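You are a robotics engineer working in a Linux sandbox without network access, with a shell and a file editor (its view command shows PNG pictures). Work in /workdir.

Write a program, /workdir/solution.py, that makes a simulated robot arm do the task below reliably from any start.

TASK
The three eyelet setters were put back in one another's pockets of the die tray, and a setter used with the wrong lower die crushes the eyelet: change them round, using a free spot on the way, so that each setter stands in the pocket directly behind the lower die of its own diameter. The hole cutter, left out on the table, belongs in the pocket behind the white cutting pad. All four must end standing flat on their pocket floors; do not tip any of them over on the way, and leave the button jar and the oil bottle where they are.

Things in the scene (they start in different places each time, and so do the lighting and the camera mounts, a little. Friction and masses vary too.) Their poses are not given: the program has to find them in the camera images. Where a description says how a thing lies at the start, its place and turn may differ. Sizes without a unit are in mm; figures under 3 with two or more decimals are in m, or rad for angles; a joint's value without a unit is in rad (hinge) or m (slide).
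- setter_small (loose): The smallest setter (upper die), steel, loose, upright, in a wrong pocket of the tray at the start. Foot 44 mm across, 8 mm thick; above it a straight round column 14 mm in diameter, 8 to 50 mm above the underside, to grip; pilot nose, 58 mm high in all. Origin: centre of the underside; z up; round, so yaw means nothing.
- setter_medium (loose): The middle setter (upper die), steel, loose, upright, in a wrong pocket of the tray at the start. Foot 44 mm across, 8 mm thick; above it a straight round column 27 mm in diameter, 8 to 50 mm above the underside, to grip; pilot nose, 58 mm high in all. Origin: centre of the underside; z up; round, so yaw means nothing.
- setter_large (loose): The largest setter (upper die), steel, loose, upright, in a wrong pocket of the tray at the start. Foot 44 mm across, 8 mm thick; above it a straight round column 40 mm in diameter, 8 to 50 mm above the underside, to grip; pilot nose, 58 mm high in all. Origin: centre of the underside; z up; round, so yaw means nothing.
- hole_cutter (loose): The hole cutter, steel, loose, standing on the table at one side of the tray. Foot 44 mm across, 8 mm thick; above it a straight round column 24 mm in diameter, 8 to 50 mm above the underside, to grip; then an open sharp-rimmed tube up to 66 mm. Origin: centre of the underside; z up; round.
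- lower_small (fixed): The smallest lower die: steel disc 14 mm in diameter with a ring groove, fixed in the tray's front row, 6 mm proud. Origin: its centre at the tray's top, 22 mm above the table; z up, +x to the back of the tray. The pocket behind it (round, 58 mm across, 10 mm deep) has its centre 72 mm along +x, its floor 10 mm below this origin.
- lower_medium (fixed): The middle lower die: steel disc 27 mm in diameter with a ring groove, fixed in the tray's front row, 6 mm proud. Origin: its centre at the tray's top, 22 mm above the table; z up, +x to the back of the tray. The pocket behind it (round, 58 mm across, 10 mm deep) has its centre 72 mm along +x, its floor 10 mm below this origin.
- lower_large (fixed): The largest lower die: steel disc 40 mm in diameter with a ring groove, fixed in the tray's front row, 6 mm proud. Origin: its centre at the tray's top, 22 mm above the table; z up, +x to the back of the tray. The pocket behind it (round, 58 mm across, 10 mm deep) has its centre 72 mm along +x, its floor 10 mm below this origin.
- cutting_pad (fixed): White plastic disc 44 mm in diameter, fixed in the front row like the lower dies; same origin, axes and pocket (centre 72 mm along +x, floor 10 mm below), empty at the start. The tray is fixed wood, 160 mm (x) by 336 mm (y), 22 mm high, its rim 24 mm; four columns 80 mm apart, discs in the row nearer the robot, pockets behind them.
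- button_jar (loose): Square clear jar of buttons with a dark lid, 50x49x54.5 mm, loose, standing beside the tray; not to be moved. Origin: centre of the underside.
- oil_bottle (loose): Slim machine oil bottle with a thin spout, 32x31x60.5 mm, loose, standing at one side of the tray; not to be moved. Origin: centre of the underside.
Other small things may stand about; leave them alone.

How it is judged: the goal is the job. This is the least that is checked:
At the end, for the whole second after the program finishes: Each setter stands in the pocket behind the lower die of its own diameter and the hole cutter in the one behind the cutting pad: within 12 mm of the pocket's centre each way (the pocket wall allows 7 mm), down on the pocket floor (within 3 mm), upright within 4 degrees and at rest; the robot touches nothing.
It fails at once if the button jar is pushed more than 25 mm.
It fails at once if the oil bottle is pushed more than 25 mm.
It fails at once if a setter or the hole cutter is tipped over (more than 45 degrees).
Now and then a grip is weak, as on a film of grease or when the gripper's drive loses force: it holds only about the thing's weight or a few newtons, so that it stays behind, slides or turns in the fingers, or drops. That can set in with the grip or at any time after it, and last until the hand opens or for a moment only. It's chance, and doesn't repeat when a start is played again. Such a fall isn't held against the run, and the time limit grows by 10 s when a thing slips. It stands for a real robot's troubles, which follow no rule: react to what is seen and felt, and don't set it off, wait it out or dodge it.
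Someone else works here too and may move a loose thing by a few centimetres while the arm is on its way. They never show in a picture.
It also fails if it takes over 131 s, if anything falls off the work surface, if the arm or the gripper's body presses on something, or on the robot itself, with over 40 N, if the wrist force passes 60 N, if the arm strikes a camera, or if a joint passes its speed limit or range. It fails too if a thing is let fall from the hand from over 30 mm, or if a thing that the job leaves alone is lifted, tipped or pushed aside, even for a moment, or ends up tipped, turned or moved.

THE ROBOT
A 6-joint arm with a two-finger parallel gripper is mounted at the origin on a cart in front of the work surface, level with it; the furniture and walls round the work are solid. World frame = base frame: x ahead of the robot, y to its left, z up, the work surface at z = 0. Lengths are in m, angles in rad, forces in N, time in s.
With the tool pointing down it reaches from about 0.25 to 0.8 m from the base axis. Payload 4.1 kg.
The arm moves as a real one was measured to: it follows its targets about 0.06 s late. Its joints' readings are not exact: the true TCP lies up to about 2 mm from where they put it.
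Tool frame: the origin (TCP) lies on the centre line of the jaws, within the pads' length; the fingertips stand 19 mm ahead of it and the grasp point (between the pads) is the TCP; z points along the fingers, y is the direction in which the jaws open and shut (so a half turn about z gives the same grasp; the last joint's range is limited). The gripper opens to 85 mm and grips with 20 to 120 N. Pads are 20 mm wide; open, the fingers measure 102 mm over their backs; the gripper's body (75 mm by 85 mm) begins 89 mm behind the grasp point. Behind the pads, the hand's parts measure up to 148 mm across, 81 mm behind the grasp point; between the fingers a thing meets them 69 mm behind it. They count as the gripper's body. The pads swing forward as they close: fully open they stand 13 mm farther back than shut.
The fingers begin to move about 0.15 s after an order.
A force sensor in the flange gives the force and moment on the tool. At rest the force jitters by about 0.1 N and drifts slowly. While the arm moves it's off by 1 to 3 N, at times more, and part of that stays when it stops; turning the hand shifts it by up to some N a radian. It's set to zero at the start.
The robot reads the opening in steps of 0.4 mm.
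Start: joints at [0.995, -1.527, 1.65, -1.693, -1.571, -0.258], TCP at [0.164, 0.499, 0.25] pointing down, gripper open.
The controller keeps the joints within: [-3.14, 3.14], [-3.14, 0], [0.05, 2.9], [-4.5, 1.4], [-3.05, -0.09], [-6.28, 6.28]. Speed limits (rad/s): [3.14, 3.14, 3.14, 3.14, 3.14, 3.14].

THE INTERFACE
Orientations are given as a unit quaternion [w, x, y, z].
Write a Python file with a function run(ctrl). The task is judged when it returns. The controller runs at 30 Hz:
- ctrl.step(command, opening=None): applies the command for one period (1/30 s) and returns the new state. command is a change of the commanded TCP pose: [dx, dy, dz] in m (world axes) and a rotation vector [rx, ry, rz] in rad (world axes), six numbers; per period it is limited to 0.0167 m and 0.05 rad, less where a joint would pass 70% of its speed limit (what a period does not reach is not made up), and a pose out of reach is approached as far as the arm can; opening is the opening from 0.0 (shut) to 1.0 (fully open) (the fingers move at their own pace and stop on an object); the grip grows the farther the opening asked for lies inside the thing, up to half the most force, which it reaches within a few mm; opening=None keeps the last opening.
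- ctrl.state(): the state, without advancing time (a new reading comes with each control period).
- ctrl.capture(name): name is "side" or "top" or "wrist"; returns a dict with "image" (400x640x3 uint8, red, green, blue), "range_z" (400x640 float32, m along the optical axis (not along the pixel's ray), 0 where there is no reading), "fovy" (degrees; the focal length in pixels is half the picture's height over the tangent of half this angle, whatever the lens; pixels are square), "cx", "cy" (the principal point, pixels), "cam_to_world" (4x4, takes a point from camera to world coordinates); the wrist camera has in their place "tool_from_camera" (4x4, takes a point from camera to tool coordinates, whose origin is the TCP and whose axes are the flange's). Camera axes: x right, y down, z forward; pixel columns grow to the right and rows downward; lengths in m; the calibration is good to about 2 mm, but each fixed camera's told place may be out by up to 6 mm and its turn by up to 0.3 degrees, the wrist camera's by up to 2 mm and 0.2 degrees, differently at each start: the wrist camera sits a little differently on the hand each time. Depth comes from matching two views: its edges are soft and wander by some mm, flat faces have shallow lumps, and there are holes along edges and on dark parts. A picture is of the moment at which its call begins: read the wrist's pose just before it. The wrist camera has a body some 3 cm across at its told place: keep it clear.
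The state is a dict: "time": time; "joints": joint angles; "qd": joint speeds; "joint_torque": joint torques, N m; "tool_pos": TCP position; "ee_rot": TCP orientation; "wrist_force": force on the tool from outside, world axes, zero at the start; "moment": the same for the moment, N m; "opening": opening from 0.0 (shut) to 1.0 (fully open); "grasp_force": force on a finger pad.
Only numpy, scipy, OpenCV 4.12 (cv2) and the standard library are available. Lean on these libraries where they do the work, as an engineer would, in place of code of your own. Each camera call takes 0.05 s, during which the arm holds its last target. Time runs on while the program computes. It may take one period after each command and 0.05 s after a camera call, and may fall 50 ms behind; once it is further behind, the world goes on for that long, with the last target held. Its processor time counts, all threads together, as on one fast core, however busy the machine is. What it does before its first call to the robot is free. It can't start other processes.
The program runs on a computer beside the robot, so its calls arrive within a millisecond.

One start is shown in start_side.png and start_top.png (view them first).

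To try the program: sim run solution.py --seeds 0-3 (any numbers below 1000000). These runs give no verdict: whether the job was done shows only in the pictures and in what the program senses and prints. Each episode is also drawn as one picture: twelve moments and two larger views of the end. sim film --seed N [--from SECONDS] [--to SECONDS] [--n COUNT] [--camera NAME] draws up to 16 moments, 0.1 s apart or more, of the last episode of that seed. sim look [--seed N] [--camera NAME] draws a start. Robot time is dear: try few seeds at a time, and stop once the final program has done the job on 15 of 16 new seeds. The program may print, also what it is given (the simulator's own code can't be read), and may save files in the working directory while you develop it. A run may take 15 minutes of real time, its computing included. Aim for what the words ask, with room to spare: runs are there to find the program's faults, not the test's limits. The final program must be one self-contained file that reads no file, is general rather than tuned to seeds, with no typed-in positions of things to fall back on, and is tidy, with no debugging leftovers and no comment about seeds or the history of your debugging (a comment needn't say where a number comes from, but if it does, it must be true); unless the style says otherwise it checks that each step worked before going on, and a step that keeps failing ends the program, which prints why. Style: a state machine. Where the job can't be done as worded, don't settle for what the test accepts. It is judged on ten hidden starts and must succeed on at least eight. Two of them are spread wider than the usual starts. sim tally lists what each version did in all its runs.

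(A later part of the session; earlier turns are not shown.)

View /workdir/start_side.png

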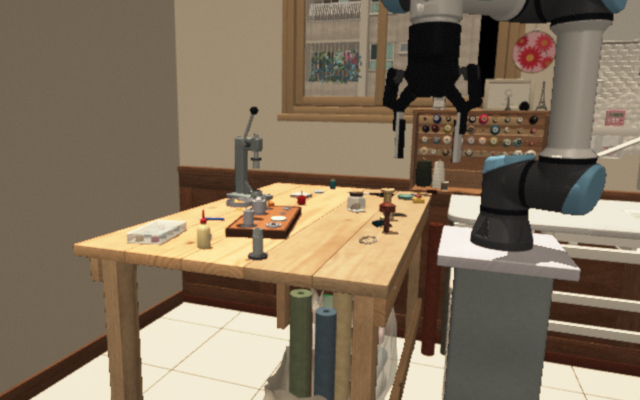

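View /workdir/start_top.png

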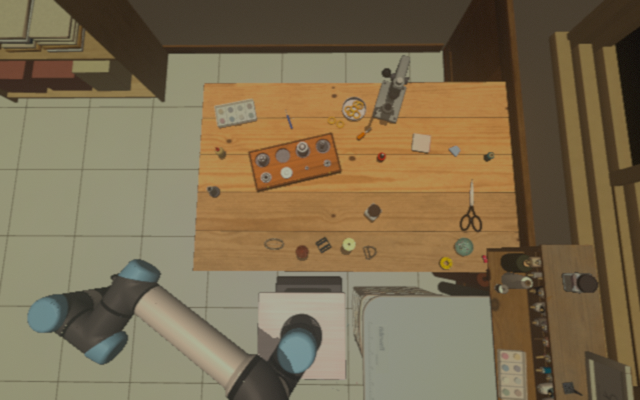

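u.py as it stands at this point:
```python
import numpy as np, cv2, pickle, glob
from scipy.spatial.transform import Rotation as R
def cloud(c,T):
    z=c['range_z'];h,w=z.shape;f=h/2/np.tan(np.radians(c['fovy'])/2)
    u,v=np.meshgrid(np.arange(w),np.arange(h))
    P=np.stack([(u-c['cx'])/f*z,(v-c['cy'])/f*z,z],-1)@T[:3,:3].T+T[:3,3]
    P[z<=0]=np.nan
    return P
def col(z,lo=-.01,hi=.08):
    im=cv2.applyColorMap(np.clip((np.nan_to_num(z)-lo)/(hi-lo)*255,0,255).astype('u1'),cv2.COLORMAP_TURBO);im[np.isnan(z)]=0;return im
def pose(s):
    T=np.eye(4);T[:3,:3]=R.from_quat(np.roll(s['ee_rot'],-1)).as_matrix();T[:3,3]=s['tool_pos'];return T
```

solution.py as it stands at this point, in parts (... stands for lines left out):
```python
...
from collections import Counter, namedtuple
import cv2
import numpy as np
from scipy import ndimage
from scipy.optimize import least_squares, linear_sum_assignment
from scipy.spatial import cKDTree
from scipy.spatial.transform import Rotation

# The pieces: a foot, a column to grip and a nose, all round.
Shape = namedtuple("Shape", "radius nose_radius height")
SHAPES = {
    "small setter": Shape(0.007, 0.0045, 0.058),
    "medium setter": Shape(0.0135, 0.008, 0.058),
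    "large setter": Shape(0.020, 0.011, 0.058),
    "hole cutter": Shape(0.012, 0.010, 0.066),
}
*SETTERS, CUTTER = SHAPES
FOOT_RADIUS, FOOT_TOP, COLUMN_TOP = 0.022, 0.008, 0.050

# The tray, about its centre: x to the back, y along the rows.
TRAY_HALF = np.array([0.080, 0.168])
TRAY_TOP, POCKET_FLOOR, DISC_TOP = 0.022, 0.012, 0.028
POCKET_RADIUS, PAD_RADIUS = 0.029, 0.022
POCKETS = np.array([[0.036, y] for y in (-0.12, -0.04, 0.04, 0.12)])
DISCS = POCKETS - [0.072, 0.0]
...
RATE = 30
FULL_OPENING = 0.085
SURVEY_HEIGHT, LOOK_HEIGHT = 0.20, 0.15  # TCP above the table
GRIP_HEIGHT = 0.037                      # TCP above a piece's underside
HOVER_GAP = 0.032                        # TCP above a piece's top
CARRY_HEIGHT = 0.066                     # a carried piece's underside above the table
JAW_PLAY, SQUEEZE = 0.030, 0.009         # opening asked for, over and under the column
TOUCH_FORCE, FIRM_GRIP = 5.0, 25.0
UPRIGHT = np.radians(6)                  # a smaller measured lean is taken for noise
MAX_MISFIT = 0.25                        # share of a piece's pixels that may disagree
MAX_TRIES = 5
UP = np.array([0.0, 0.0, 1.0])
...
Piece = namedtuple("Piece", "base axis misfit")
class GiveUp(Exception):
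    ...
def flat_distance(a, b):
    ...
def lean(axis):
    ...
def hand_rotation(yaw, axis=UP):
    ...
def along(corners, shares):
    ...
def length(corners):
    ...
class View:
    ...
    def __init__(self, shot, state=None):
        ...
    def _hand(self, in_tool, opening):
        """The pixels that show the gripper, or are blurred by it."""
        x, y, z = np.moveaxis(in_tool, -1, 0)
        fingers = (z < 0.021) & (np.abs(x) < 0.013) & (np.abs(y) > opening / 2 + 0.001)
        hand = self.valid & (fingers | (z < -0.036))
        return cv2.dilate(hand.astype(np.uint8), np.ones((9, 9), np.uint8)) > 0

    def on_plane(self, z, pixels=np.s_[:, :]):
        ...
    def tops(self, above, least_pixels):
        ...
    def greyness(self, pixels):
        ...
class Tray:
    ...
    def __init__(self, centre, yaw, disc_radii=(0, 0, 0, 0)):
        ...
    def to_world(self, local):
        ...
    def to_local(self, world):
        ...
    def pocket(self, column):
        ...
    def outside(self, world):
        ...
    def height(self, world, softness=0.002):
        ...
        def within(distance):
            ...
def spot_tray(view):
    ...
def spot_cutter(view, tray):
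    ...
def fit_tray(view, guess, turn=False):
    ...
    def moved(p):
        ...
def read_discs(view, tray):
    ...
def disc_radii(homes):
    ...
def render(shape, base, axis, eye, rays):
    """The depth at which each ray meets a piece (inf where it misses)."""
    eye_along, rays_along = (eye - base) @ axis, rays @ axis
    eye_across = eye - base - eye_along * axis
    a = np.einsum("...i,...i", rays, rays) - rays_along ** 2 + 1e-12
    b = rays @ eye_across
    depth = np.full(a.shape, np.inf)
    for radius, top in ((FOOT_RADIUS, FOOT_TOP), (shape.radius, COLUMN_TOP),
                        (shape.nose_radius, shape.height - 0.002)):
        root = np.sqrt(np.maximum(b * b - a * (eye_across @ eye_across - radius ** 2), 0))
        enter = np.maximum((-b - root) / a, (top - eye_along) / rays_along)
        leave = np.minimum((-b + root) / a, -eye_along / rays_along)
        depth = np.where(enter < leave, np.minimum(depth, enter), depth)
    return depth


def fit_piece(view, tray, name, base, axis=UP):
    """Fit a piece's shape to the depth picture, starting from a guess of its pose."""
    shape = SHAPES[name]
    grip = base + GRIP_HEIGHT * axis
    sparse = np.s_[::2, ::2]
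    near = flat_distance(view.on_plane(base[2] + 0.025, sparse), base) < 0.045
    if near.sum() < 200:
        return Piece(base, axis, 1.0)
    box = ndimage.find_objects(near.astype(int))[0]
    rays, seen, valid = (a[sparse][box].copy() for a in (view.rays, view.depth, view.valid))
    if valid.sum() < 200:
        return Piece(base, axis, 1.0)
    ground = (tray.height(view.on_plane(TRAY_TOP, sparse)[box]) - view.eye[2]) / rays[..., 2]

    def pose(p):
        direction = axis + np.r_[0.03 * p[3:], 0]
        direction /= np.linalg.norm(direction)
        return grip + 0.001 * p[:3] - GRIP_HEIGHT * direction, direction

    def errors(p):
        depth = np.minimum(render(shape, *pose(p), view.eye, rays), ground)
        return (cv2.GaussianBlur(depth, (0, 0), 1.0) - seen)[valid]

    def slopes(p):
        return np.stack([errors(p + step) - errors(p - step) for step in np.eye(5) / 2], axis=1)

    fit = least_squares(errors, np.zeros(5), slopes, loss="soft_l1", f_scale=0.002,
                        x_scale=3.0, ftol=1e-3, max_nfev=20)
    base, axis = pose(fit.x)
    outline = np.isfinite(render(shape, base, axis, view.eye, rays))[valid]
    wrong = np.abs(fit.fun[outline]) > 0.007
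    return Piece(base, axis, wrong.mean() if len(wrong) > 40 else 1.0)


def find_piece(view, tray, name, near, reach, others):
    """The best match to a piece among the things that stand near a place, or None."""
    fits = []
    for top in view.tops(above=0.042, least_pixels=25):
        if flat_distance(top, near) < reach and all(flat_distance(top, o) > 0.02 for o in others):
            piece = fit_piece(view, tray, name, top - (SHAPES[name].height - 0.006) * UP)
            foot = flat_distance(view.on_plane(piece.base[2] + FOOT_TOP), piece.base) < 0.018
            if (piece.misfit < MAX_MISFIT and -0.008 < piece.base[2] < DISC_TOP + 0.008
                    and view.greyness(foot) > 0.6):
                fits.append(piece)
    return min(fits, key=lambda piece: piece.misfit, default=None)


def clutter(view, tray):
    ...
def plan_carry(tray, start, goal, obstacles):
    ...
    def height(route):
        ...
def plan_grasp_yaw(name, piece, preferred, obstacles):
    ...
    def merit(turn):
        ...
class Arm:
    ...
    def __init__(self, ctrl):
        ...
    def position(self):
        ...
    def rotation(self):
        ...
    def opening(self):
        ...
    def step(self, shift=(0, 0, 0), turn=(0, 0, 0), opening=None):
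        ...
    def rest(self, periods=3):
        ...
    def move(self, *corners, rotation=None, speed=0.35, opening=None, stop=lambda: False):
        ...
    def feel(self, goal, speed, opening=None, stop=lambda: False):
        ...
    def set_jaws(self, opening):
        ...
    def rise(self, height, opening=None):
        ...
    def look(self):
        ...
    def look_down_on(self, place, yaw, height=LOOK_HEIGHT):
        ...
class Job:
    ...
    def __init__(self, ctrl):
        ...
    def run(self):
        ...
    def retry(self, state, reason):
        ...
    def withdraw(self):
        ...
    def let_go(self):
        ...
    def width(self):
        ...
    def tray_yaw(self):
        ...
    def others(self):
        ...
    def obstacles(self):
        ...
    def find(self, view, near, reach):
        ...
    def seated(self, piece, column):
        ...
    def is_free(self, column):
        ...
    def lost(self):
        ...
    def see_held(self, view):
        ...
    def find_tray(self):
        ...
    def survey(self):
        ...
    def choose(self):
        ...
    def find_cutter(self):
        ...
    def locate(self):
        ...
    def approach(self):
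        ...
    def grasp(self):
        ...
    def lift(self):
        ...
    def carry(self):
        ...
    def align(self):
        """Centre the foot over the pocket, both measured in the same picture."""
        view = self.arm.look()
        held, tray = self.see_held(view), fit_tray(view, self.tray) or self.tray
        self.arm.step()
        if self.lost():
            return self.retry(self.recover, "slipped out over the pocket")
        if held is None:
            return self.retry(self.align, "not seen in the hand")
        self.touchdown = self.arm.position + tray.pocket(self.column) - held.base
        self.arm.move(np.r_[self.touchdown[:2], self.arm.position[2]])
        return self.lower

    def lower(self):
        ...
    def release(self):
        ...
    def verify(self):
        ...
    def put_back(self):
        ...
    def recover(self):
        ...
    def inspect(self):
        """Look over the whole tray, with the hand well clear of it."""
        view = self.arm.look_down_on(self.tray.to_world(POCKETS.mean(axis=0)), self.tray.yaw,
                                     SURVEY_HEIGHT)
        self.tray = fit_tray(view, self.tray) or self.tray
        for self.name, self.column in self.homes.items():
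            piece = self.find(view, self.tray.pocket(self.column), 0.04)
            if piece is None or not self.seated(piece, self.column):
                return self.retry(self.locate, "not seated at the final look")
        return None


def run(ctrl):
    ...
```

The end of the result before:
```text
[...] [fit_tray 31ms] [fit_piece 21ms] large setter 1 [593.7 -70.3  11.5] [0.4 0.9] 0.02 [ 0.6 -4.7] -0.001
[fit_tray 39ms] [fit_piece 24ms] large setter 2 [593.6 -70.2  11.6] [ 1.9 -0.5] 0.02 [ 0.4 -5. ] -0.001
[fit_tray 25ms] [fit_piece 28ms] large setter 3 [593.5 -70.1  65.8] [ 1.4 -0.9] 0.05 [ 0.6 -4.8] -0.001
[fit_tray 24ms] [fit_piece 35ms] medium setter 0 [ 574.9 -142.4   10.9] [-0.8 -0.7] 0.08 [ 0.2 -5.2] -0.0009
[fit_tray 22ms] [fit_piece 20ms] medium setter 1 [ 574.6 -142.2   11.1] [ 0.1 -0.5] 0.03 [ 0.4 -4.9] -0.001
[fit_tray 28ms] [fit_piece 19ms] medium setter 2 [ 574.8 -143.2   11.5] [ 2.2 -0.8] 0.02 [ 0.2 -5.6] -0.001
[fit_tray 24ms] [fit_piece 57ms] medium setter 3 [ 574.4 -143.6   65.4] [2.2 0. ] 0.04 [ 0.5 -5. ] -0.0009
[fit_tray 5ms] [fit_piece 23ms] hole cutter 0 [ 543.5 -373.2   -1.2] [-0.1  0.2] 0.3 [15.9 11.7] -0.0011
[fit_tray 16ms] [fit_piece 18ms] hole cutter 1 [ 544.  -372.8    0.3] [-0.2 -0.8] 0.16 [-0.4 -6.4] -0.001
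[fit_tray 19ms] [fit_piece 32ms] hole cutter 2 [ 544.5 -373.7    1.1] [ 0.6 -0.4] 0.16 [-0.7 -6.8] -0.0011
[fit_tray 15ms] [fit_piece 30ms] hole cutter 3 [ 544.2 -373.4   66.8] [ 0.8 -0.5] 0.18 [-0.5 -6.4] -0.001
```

```bash
cd /workdir; cat > ed.py <<'E'
def edit(*pairs):
    s=open('solution.py').read()
    for a,b in pairs:
        assert s.count(a)==1,(s.count(a),a)
        s=s.replace(a,b)
    open('solution.py','w').write(s)
E
python3 - <<'E'
from ed import edit
edit(
('''all round.
Shape = namedtuple("Shape", "radius nose_radius height")''','''all round. nose_top is the nose's mean
# height in a depth picture, which for the cutter's open tube lies well below the rim.
Shape = namedtuple("Shape", "radius nose_radius nose_top height")'''),
("0.0045, 0.058","0.0045, 0.057, 0.058"),("0.008, 0.058","0.0075, 0.056, 0.058"),("0.011, 0.058","0.011, 0.056, 0.058"),("0.010, 0.066","0.011, 0.056, 0.066"),
("shape.height - 0.002","shape.nose_top"),
('''(np.abs(y) > opening / 2 + 0.001)
''','''(np.abs(y) > opening / 2 + 0.001)
        if opening > 0.075:
            fingers = (z < 0.018) & (np.abs(x) < 0.02) & (np.abs(y) > 0.033)
'''),
('''        held, tray = self.see_held(view), fit_tray(view, self.tray) or self.tray
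''','''        self.tray = fit_tray(view, self.tray) or self.tray
        held = self.see_held(view)
'''),
("position + tray.pocket","position + self.tray.pocket"),
('''        if flat_distance(top, near) < reach and all(flat_distance(top, o) > 0.02 for o in others):
''','''        if (top[2] < 0.11 and flat_distance(top, near) < reach
                and all(flat_distance(top, other) > 0.02 for other in others)):
'''),
)
E
cat > mkdev.sh <<'E'
cat solution.py > dev.py
cat >> dev.py <<'F'

import pickle, time
class Rec:
    def __init__(s,c): s.c=c; s.shots=[]; s.log=[]; s.tag=''
    def state(s): return s.c.state()
    def step(s,a,o=None):
        r=s.c.step(a,o); s.log.append((s.tag,r)); return r
    def capture(s,n):
        st=s.c.state(); r=s.c.capture(n); s.shots.append((s.tag,st,r,getattr(s,'job',None) and (s.job.name,s.job.tray and (s.job.tray.centre,s.job.tray.yaw,s.job.tray.disc_radii)))); return r
def run(ctrl):
    r=Rec(ctrl); j=Job(r); r.job=j; st=j.find_tray; fits=[]
    g=globals(); fp=g['fit_piece']
    def f2(v,t,n,*a):
        p=fp(v,t,n,*a); fits.append((r.tag,j.arm.state['time'],n,tuple(p))); return p
    g['fit_piece']=f2
    try:
        while st:
            r.tag=st.__name__; st=st()
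        print('Done')
    except GiveUp as e:
        print('Gave up',e); j.withdraw()
    finally:
        g['fit_piece']=fp
        n='d/r_%d.pkl'%(time.time()*1000%1e8); print(n)
        pickle.dump(dict(shots=r.shots,log=r.log,fits=fits),open(n,'wb'))
F
E
sh mkdev.sh; df -h . | tail -1; time sim run dev.py --seeds 0-3
```

```text
/dev/vda        252G  1.8G   80G   3% /
seed 0: ran (70.87 s, 0.85 s of it while the program computed)
  peaks (forces smoothed over 0.04 s; joint_speed as a share of its limit): {'wrist_N': 12.61, 'joint_speed': 0.43}
  printed:
    16.1 s: medium setter stands in pocket 0, 0.9 mm off centre
    27.4 s: large setter stands in pocket 1, 0.6 mm off centre
    38.6 s: small setter stands in pocket 2, 1.0 mm off centre
    52.8 s: medium setter stands in pocket 3, 0.9 mm off centre
    62.4 s: hole cutter: not seen in the hand
    66.9 s: hole cutter stands in pocket 0, 0.5 mm off centre
    Done
    d/r_16268032.pkl
seed 1: stopped at 107.70 s: the program stopped with an error, or used up its computing time (107.7 s, 0.62 s of it while the program computed)
  peaks (forces smoothed over 0.04 s; joint_speed as a share of its limit): {'wrist_N': 11.86, 'joint_speed': 0.36}
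  printed:
    Traceback (most recent call last):
      File "/workdir/dev.py", line 790, in run
        pickle.dump(dict(shots=r.shots,log=r.log,fits=fits),open(n,'wb'))
        ~~~~~~~~~~~^^^^^^^^^^^^^^^^^^^^^^^^^^^^^^^^^^^^^^^^^^^^^^^^^^^^^^
    OSError: [Errno 27] File too large
    16.1 s: small setter stands in pocket 3, 1.3 mm off centre
    27.7 s: medium setter stands in pocket 2, 0.3 mm off centre
    39.3 s: large setter stands in pocket 1, 0.7 mm off centre
    52.8 s: small setter stands in pocket 0, 1.1 mm off centre
    61.0 s: hole cutter: loose in the fingers
    71.4 s: hole cutter: loose in the fingers
    81.7 s: hole cutter: loose in the fingers
    92.1 s: hole cutter: loose in the fingers
    Gave up hole cutter: loose in the fingers (5 times)
    d/r_16303079.pkl
seed 2: ran (88.67 s, 0.72 s of it while the program computed)
  peaks (forces smoothed over 0.04 s; joint_speed as a share of its limit): {'wrist_N': 12.09, 'joint_speed': 0.43}; upsets: ['hole_cutter was moved 19 mm at 53.8 s']
  printed:
    16.0 s: large setter stands in pocket 0, 0.8 mm off centre
    27.1 s: small setter stands in pocket 1, 1.1 mm off centre
    38.3 s: medium setter stands in pocket 2, 0.5 mm off centre
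    51.9 s: large setter stands in pocket 3, 1.7 mm off centre
    60.3 s: hole cutter: slipped out on lifting
    67.3 s: hole cutter: loose in the fingers
    84.8 s: hole cutter stands in pocket 0, 0.8 mm off centre
    Done
    d/r_16298312.pkl
seed 3: ran (73.85 s, 0.77 s of it while the program computed)
  peaks (forces smoothed over 0.04 s; joint_speed as a share of its limit): {'wrist_N': 14.13, 'joint_speed': 0.38}; upsets: ['hole_cutter was moved 25 mm at 1.9 s']
  printed:
    16.2 s: large setter stands in pocket 1, 1.9 mm off centre
    29.1 s: small setter stands in pocket 2, 0.7 mm off centre
    42.2 s: medium setter stands in pocket 0, 0.7 mm off centre
    54.7 s: large setter stands in pocket 3, 0.4 mm off centre
    65.5 s: hole cutter: not seen in the hand
    70.0 s: hole cutter stands in pocket 1, 1.6 mm off centre
    Done
    d/r_16270897.pkl
seed 0 drawn, picture: /workdir/pics/film_7_0.png
seed 1 drawn, picture: /workdir/pics/film_7_1.png
seed 2 drawn, picture: /workdir/pics/film_7_2.png
seed 3 drawn, picture: /workdir/pics/film_7_3.png
4 run

real	1m45.164s
user	0m0.023s
sys	0m0.011s
```

```bash
cd /workdir; ls -la d; cat > t2.py <<'E'
from u import *
from solution import *
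np.set_printoptions(precision=1,suppress=True,linewidth=200)
o=[]
for f in ['16268032','16298312','16270897']:
    d=pickle.load(open(f'd/r_{f}.pkl','rb'))
    for tag,t,n,p in d['fits']:
        if n==CUTTER or tag not in('survey',) and p[2]>.1: print(tag,round(t,1),n,p[0]*1000,np.degrees(p[1][:2]),round(p[2],2))
    print([(round(s['time'],1),round(s['opening']*85,1),round(s['grasp_force'])) for (t,s),(t2,_) in zip(d['log'],d['log'][1:]) if t=='grasp' and t2!=t])
    if f=='16298312': print([(t,round(s['opening']*85,1),round(s['grasp_force'])) for t,s in d['log'] if 59.3<s['time']<60.4])
    row=[]
    for tag,s,c,m in d['shots']:
        if m and m[0]==CUTTER and tag in('lift','align','approach','verify'):
            P=cloud(c,c['tool_from_camera']);row.append(np.vstack([c['image'][170:330,290:410,::-1],col(-P[170:330,290:410,2],-.1,.04)]))
    o.append(np.hstack(row[-5:]))
cv2.imwrite('m.png',cv2.resize(np.vstack(o),None,fx=1.7,fy=1.7))
E
python3 t2.py
```

View /workdir/m.png

```text
total 287784
drwxr-xr-x 2 agent agent     4096 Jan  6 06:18 .
drwxr-xr-x 4 agent agent     4096 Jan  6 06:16 ..
-rw-r--r-- 1 agent agent  5377755 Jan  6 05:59 p_1799215195033.pkl
-rw-r--r-- 1 agent agent 56624479 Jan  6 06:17 r_16268032.pkl
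-rw-r--r-- 1 agent agent 56672002 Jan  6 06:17 r_16270897.pkl
-rw-r--r-- 1 agent agent 64070321 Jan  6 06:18 r_16298312.pkl
-rw-r--r-- 1 agent agent 67108864 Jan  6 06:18 r_16303079.pkl
-rw-r--r-- 1 agent agent 14342297 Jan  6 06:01 w0.pkl
-rw-r--r-- 1 agent agent 30477569 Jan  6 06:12 w1.pkl
locate 40.2 medium setter [ 627.9 -293.5    6.5] [-6.1  2. ] 0.48
locate 40.2 medium setter [ 544.7 -374.2    2.1] [-1.1 -3.8] 0.26
find_cutter 55.3 hole cutter [ 618.  -291.4   -8.4] [ 7.1 -7.4] 0.01
find_cutter 55.3 hole cutter [ 544.  -372.9   -1.3] [-0.6  0.1] 0.14
locate 56.0 hole cutter [ 543.4 -372.7   -1.2] [-0.1 -0.2] 0.15
approach 57.1 hole cutter [ 544.  -372.4    1.6] [ 0.5 -3.7] 0.18
lift 60.7 hole cutter [ 543.  -372.1   70.5] [ 1.2 -4.7] 0.16
align 62.3 hole cutter [ 549.3 -220.3   69.8] [ 0.5 -6.3] 0.34
align 62.3 hole cutter [ 549.3 -220.5   68.5] [ 0.8 -6.8] 0.37
align 62.4 hole cutter [ 549.2 -220.5   70.8] [ 0.7 -5.2] 0.2
verify 66.9 hole cutter [ 549.1 -223.2   13.1] [ 0.4 -3. ] 0.13
inspect 69.2 large setter [ 570.2 -140.8   11.5] [ 1.3 -0. ] 0.12
inspect 69.2 hole cutter [ 547.9 -219.9   12.3] [-1.  -2.3] 0.13
[(9.8, 22.5, 61), (20.9, 35.6, 61), (32.2, 9.0, 61), (43.9, 22.5, 61), (59.8, 20.3, 61)]
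find_cutter 55.0 hole cutter [ 457.3 -405.8   -0.6] [-1.2 -1.7] 0.15
locate 55.7 hole cutter [ 456.3 -406.4   -1.6] [ 0.1 -0.5] 0.16
approach 56.8 hole cutter [ 456.6 -406.     2. ] [-0.3 -4.6] 0.2
locate 62.6 hole cutter [ 455.7 -407.1   -0.4] [ 0.8 -0.9] 0.15
approach 63.7 hole cutter [ 456.2 -406.6    1. ] [-0.5 -5.4] 0.24
lift 67.3 hole cutter [ 456.1 -406.9   69.4] [ 0.6 -5.4] 0.27
lift 67.3 hole cutter [ 456.1 -406.9   68.9] [ 0.8 -6.1] 0.31
locate 73.0 hole cutter [ 456.9 -407.7    0.1] [-0.7 -0.2] 0.14
approach 74.1 hole cutter [ 457.1 -407.6    1.4] [-0.9 -3.2] 0.19
lift 77.8 hole cutter [ 456.3 -407.1   68.9] [ 0.9 -4.9] 0.22
align 80.4 hole cutter [ 611.2 -167.9   69.8] [ 0.4 -5. ] 0.22
verify 84.8 hole cutter [ 611.9 -170.1   13.3] [ 0.2 -3.9] 0.2
inspect 87.1 hole cutter [ 609.9 -165.8   13.6] [-0.3 -4.6] 0.09
[(9.6, 35.6, 62), (20.8, 9.0, 61), (31.9, 22.5, 61), (43.5, 35.6, 62), (59.5, 20.6, 60), (66.4, 19.9, 61), (76.9, 19.9, 61)]
[('grasp', 38.3, 0), ('grasp', 33.0, 0), ('grasp', 28.1, 0), ('grasp', 23.3, 4), ('grasp', 20.6, 60), ('grasp', 20.6, 60), ('grasp', 20.6, 60), ('grasp', 20.6, 60), ('lift', 20.6, 60), ('lift', 20.6, 49), ('lift', 20.6, 49), ('lift', 22.1, 14), ('lift', 22.1, 13), ('lift', 22.5, 10), ('lift', 22.5, 10), ('lift', 22.5, 9), ('lift', 22.5, 9), ('lift', 22.5, 8), ('lift', 22.5, 7), ('lift', 22.5, 7), ('lift', 22.5, 6), ('lift', 22.1, 8), ('lift', 20.6, 8), ('lift', 19.5, 10), ('lift', 17.3, 0), ('lift', 15.4, 0), ('lift', 15.0, 0), ('lift', 15.0, 0), ('lift', 15.0, 0), ('lift', 15.0, 0), ('recover', 15.0, 0), ('recover', 15.0, 0), ('recover', 15.0, 0)]
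locate 17.5 small setter [ 653.4 -322.7   21.3] [-1.2  2.1] 0.71
align 24.6 small setter [588.1 -58.4  66. ] [ 4.7 -1.1] 0.1
find_cutter 56.0 hole cutter [643.  267.3 -16.6] [ 2.3 10.2] 0.11
find_cutter 56.0 hole cutter [516.5 235.8  -0.3] [-0.5  0.8] 0.15
locate 56.7 hole cutter [638.2 274.5 -16. ] [8.9 1.4] 0.11
locate 56.7 hole cutter [516.4 236.5  -0.5] [-0.9 -0.2] 0.14
approach 57.8 hole cutter [515.9 236.7   1.3] [ 1.3 -4.1] 0.2
lift 61.5 hole cutter [514.8 236.3  68.9] [ 3.3 -4.1] 0.22
align 65.3 hole cutter [ 592.9 -136.5   68.2] [ 2.2 -5.4] 0.32
align 65.3 hole cutter [ 593.  -136.6   67.1] [ 2.3 -5.7] 0.33
align 65.5 hole cutter [ 592.7 -136.5   69.7] [ 2.2 -4.3] 0.24
verify 70.0 hole cutter [ 594.5 -138.2   12.8] [-0.3 -3.5] 0.21
inspect 72.3 hole cutter [ 593.6 -136.4   12. ] [-0.9 -0.5] 0.14
[(9.8, 35.6, 61), (21.2, 9.0, 61), (33.6, 22.5, 61), (46.8, 35.6, 62), (60.6, 20.6, 60)]
```

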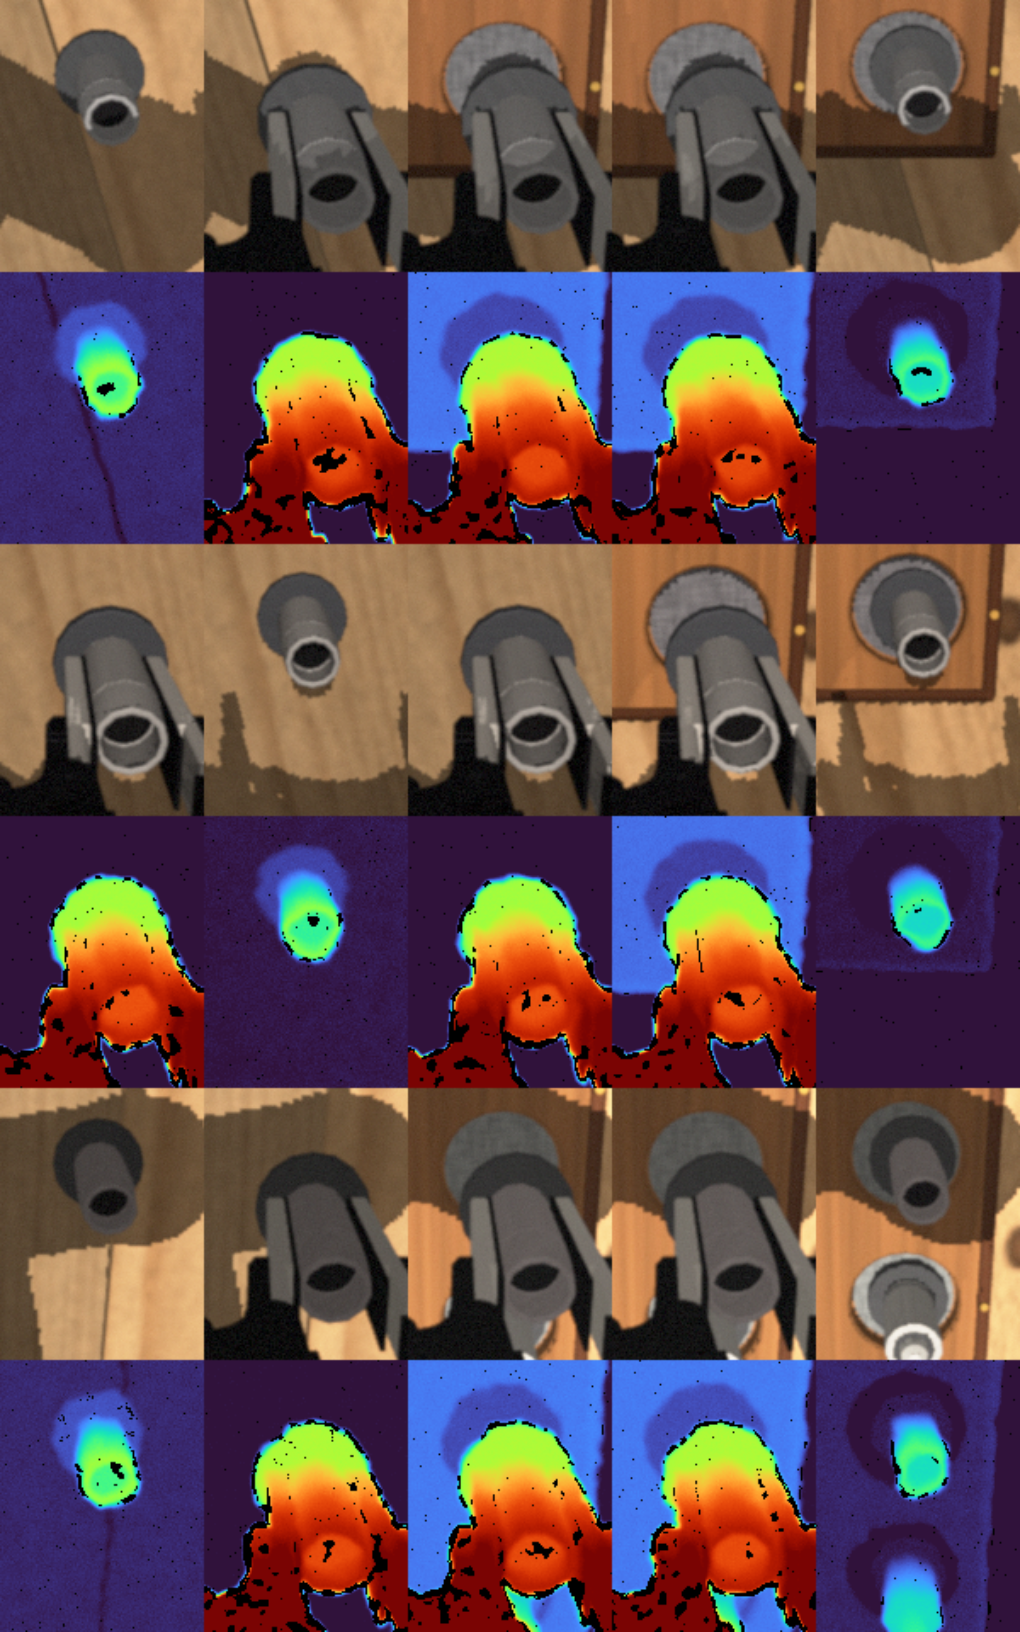

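```bash
cd /workdir; rm d/r_16303079.pkl; python3 - <<'E'
from ed import edit
s=open('solution.py').read()
a=s[s.index('# The pieces: a foot'):s.index('*SETTERS')]
b=s[s.index('    depth = np.full(a.shape, np.inf)'):s.index('def fit_piece')]
edit((a,'''# The pieces: a foot, a column to grip and a nose, all round; the cutter's nose is hollow.
Shape = namedtuple("Shape", "radius nose_radius bore_radius height")
SHAPES = {
    "small setter": Shape(0.007, 0.004, 0.0, 0.058),
    "medium setter": Shape(0.0135, 0.0065, 0.0, 0.058),
    "large setter": Shape(0.020, 0.009, 0.0, 0.058),
    "hole cutter": Shape(0.012, 0.0118, 0.0097, 0.066),
}
'''),(b,'''
    def cylinder(radius, bottom, top):
        root = np.sqrt(np.maximum(b * b - a * (eye_across @ eye_across - radius ** 2), 0))
        return (np.maximum((-b - root) / a, (top - eye_along) / rays_along),
                np.minimum((-b + root) / a, (bottom - eye_along) / rays_along))

    depth = np.full(a.shape, np.inf)
    for radius, top in ((FOOT_RADIUS, FOOT_TOP), (shape.radius, COLUMN_TOP),
                        (shape.nose_radius, shape.height)):
        enter, leave = cylinder(radius, 0, top)
        depth = np.where(enter < leave, np.minimum(depth, enter), depth)
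    enter, leave = cylinder(shape.bore_radius, COLUMN_TOP, shape.height)
    return np.where((enter <= depth) & (depth < leave), leave, depth)


'''))
E
sed -i 's/s.shots.append((s.tag,st,r,/s.shots.append((s.tag,st,dict(r,range_z=(r["range_z"]*1e4).clip(0,65000).astype("u2")),/; s/shots=r.shots,/shots=r.shots[:2]+r.shots[2:][-42:],/' mkdev.sh
cat >> u.py <<'E'
def load(f):
    d=pickle.load(open(f,'rb'))
    for x in d['shots']:
        if x[2]['range_z'].dtype==np.uint16: x[2]['range_z']=x[2]['range_z'].astype('f4')/1e4
    return d
E
cat > t3.py <<'E'
from u import *
from solution import *
import collections,sys
np.set_printoptions(precision=2,suppress=True,linewidth=200)
S=collections.defaultdict(list)
for f in sys.argv[1:]:
    d=load(f)
    for tag,s,c,m in d['shots']:
        if not m or not m[1] or tag=='survey':continue
        v=View(c,s);tr=Tray(*m[1])
        if tag=='locate':
            q=clutter(v,tr);q=q[(q[:,2]>.085)&(flat_distance(q,s['tool_pos'])<.15)]
            if len(q):print('tall',len(q),q.mean(0),s['tool_pos'])
        for g,t,n,p in d['fits']:
            if g==tag and abs(t-s['time'])<.04 and -.006<p[0][2]<.08 and p[2]<.4:
                r=fit_piece(v,tr,n,p[0]+[.001,.001,.002]);foot = flat_distance(v.on_plane(r.base[2] + FOOT_TOP), r.base) < 0.018
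                z=min(r.base[2]-np.array([0,.012,.066]),key=abs)
                S[n,tag].append((r.misfit,np.degrees(lean(r.axis)),z*1000,v.greyness(foot)))
for k in sorted(S): a=np.array(S[k]);print(k,len(a),'min',a.min(0),'mean',a.mean(0),'max',a.max(0))
E
OMP_NUM_THREADS=1 python3 t3.py d/r_*
```

```text
tall 2 [ 0.62 -0.29  0.09] [ 0.57 -0.22  0.15]
tall 17 [ 0.62 -0.29  0.09] [ 0.55 -0.3   0.15]
tall 6 [ 0.65 -0.32  0.09] [ 0.62 -0.29  0.15]
tall 6 [ 0.68 -0.34  0.09] [ 0.61 -0.25  0.15]
('hole cutter', 'align') 7 min [ 0.09  0.97 -0.69  1.  ] mean [ 0.1   1.1  -0.06  1.  ] max [0.12 1.53 0.43 1.  ]
('hole cutter', 'approach') 5 min [ 0.06  0.63 -0.64  1.  ] mean [ 0.09  1.17 -0.4   1.  ] max [ 0.12  1.53 -0.08  1.  ]
('hole cutter', 'find_cutter') 3 min [ 0.16  0.43 -1.45  0.99] mean [ 0.18  1.27 -0.87  1.  ] max [ 0.2   1.74 -0.55  1.  ]
('hole cutter', 'inspect') 3 min [ 0.07  0.54 -0.68  1.  ] mean [ 0.11  1.96 -0.47  1.  ] max [ 0.18  2.8  -0.09  1.  ]
('hole cutter', 'lift') 5 min [ 0.11  1.27 -0.91  1.  ] mean [ 0.12  1.63 -0.14  1.  ] max [0.14 2.06 0.4  1.  ]
('hole cutter', 'locate') 5 min [ 0.12  0.17 -1.39  0.99] mean [ 0.16  0.68 -0.77  1.  ] max [ 0.22  1.2  -0.28  1.  ]
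('hole cutter', 'verify') 3 min [ 0.09  1.31 -0.54  1.  ] mean [ 0.13  2.08 -0.41  1.  ] max [ 0.16  3.06 -0.24  1.  ]
('large setter', 'align') 5 min [ 0.03  0.6  -1.57  1.  ] mean [ 0.04  0.95 -0.39  1.  ] max [0.06 1.54 0.68 1.  ]
('large setter', 'approach') 5 min [ 0.02  0.09 -0.54  1.  ] mean [ 0.02  1.13 -0.14  1.  ] max [0.03 1.81 0.31 1.  ]
('large setter', 'inspect') 3 min [ 0.02  0.49 -0.12  1.  ] mean [0.06 1.62 0.32 1.  ] max [0.1  3.14 0.97 1.  ]
('large setter', 'lift') 5 min [ 0.04  0.5  -1.81  1.  ] mean [ 0.05  1.36 -1.09  1.  ] max [ 0.08  2.31 -0.19  1.  ]
('large setter', 'locate') 5 min [ 0.04  0.71 -0.87  1.  ] mean [0.06 1.91 0.01 1.  ] max [0.07 3.7  1.   1.  ]
('large setter', 'verify') 5 min [ 0.02  0.3  -0.65  1.  ] mean [ 0.03  1.64 -0.26  1.  ] max [0.04 2.68 0.24 1.  ]
('medium setter', 'align') 4 min [ 0.04  0.55 -0.04  1.  ] mean [0.05 1.46 0.25 1.  ] max [0.08 2.11 0.49 1.  ]
('medium setter', 'approach') 4 min [ 0.02  0.17 -1.32  1.  ] mean [ 0.02  0.85 -0.61  1.  ] max [ 0.03  1.69 -0.33  1.  ]
('medium setter', 'inspect') 3 min [ 0.02  0.64 -1.75  1.  ] mean [ 0.03  1.08 -0.3   1.  ] max [0.06 1.85 0.58 1.  ]
('medium setter', 'lift') 4 min [ 0.05  0.7  -0.88  1.  ] mean [ 0.06  1.58 -0.16  1.  ] max [0.08 2.18 0.37 1.  ]
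('medium setter', 'locate') 5 min [ 0.05  0.45 -1.48  1.  ] mean [ 0.1   1.85 -0.49  1.  ] max [0.29 6.23 0.77 1.  ]
('medium setter', 'verify') 4 min [ 0.02  0.56 -0.99  1.  ] mean [ 0.03  0.77 -0.45  1.  ] max [ 0.05  0.96 -0.16  1.  ]
('small setter', 'align') 3 min [ 0.06  3.4  -0.33  1.  ] mean [0.08 4.12 0.24 1.  ] max [0.1  4.54 0.67 1.  ]
('small setter', 'approach') 3 min [ 0.02  0.72 -0.59  1.  ] mean [ 0.02  0.98 -0.42  1.  ] max [ 0.03  1.41 -0.21  1.  ]
('small setter', 'inspect') 3 min [ 0.01  0.27 -0.19  1.  ] mean [ 0.01  1.42 -0.02  1.  ] max [0.02 2.02 0.09 1.  ]
('small setter', 'lift') 3 min [ 0.06  1.33 -1.23  1.  ] mean [ 0.07  2.68 -0.72  1.  ] max [ 0.07  4.75 -0.34  1.  ]
('small setter', 'locate') 3 min [ 0.02  0.24 -0.5   1.  ] mean [ 0.03  0.72 -0.09  1.  ] max [0.04 1.23 0.48 1.  ]
('small setter', 'verify') 3 min [ 0.01  0.48 -0.77  1.  ] mean [ 0.02  0.97 -0.44  1.  ] max [ 0.04  1.29 -0.07  1.  ]
```

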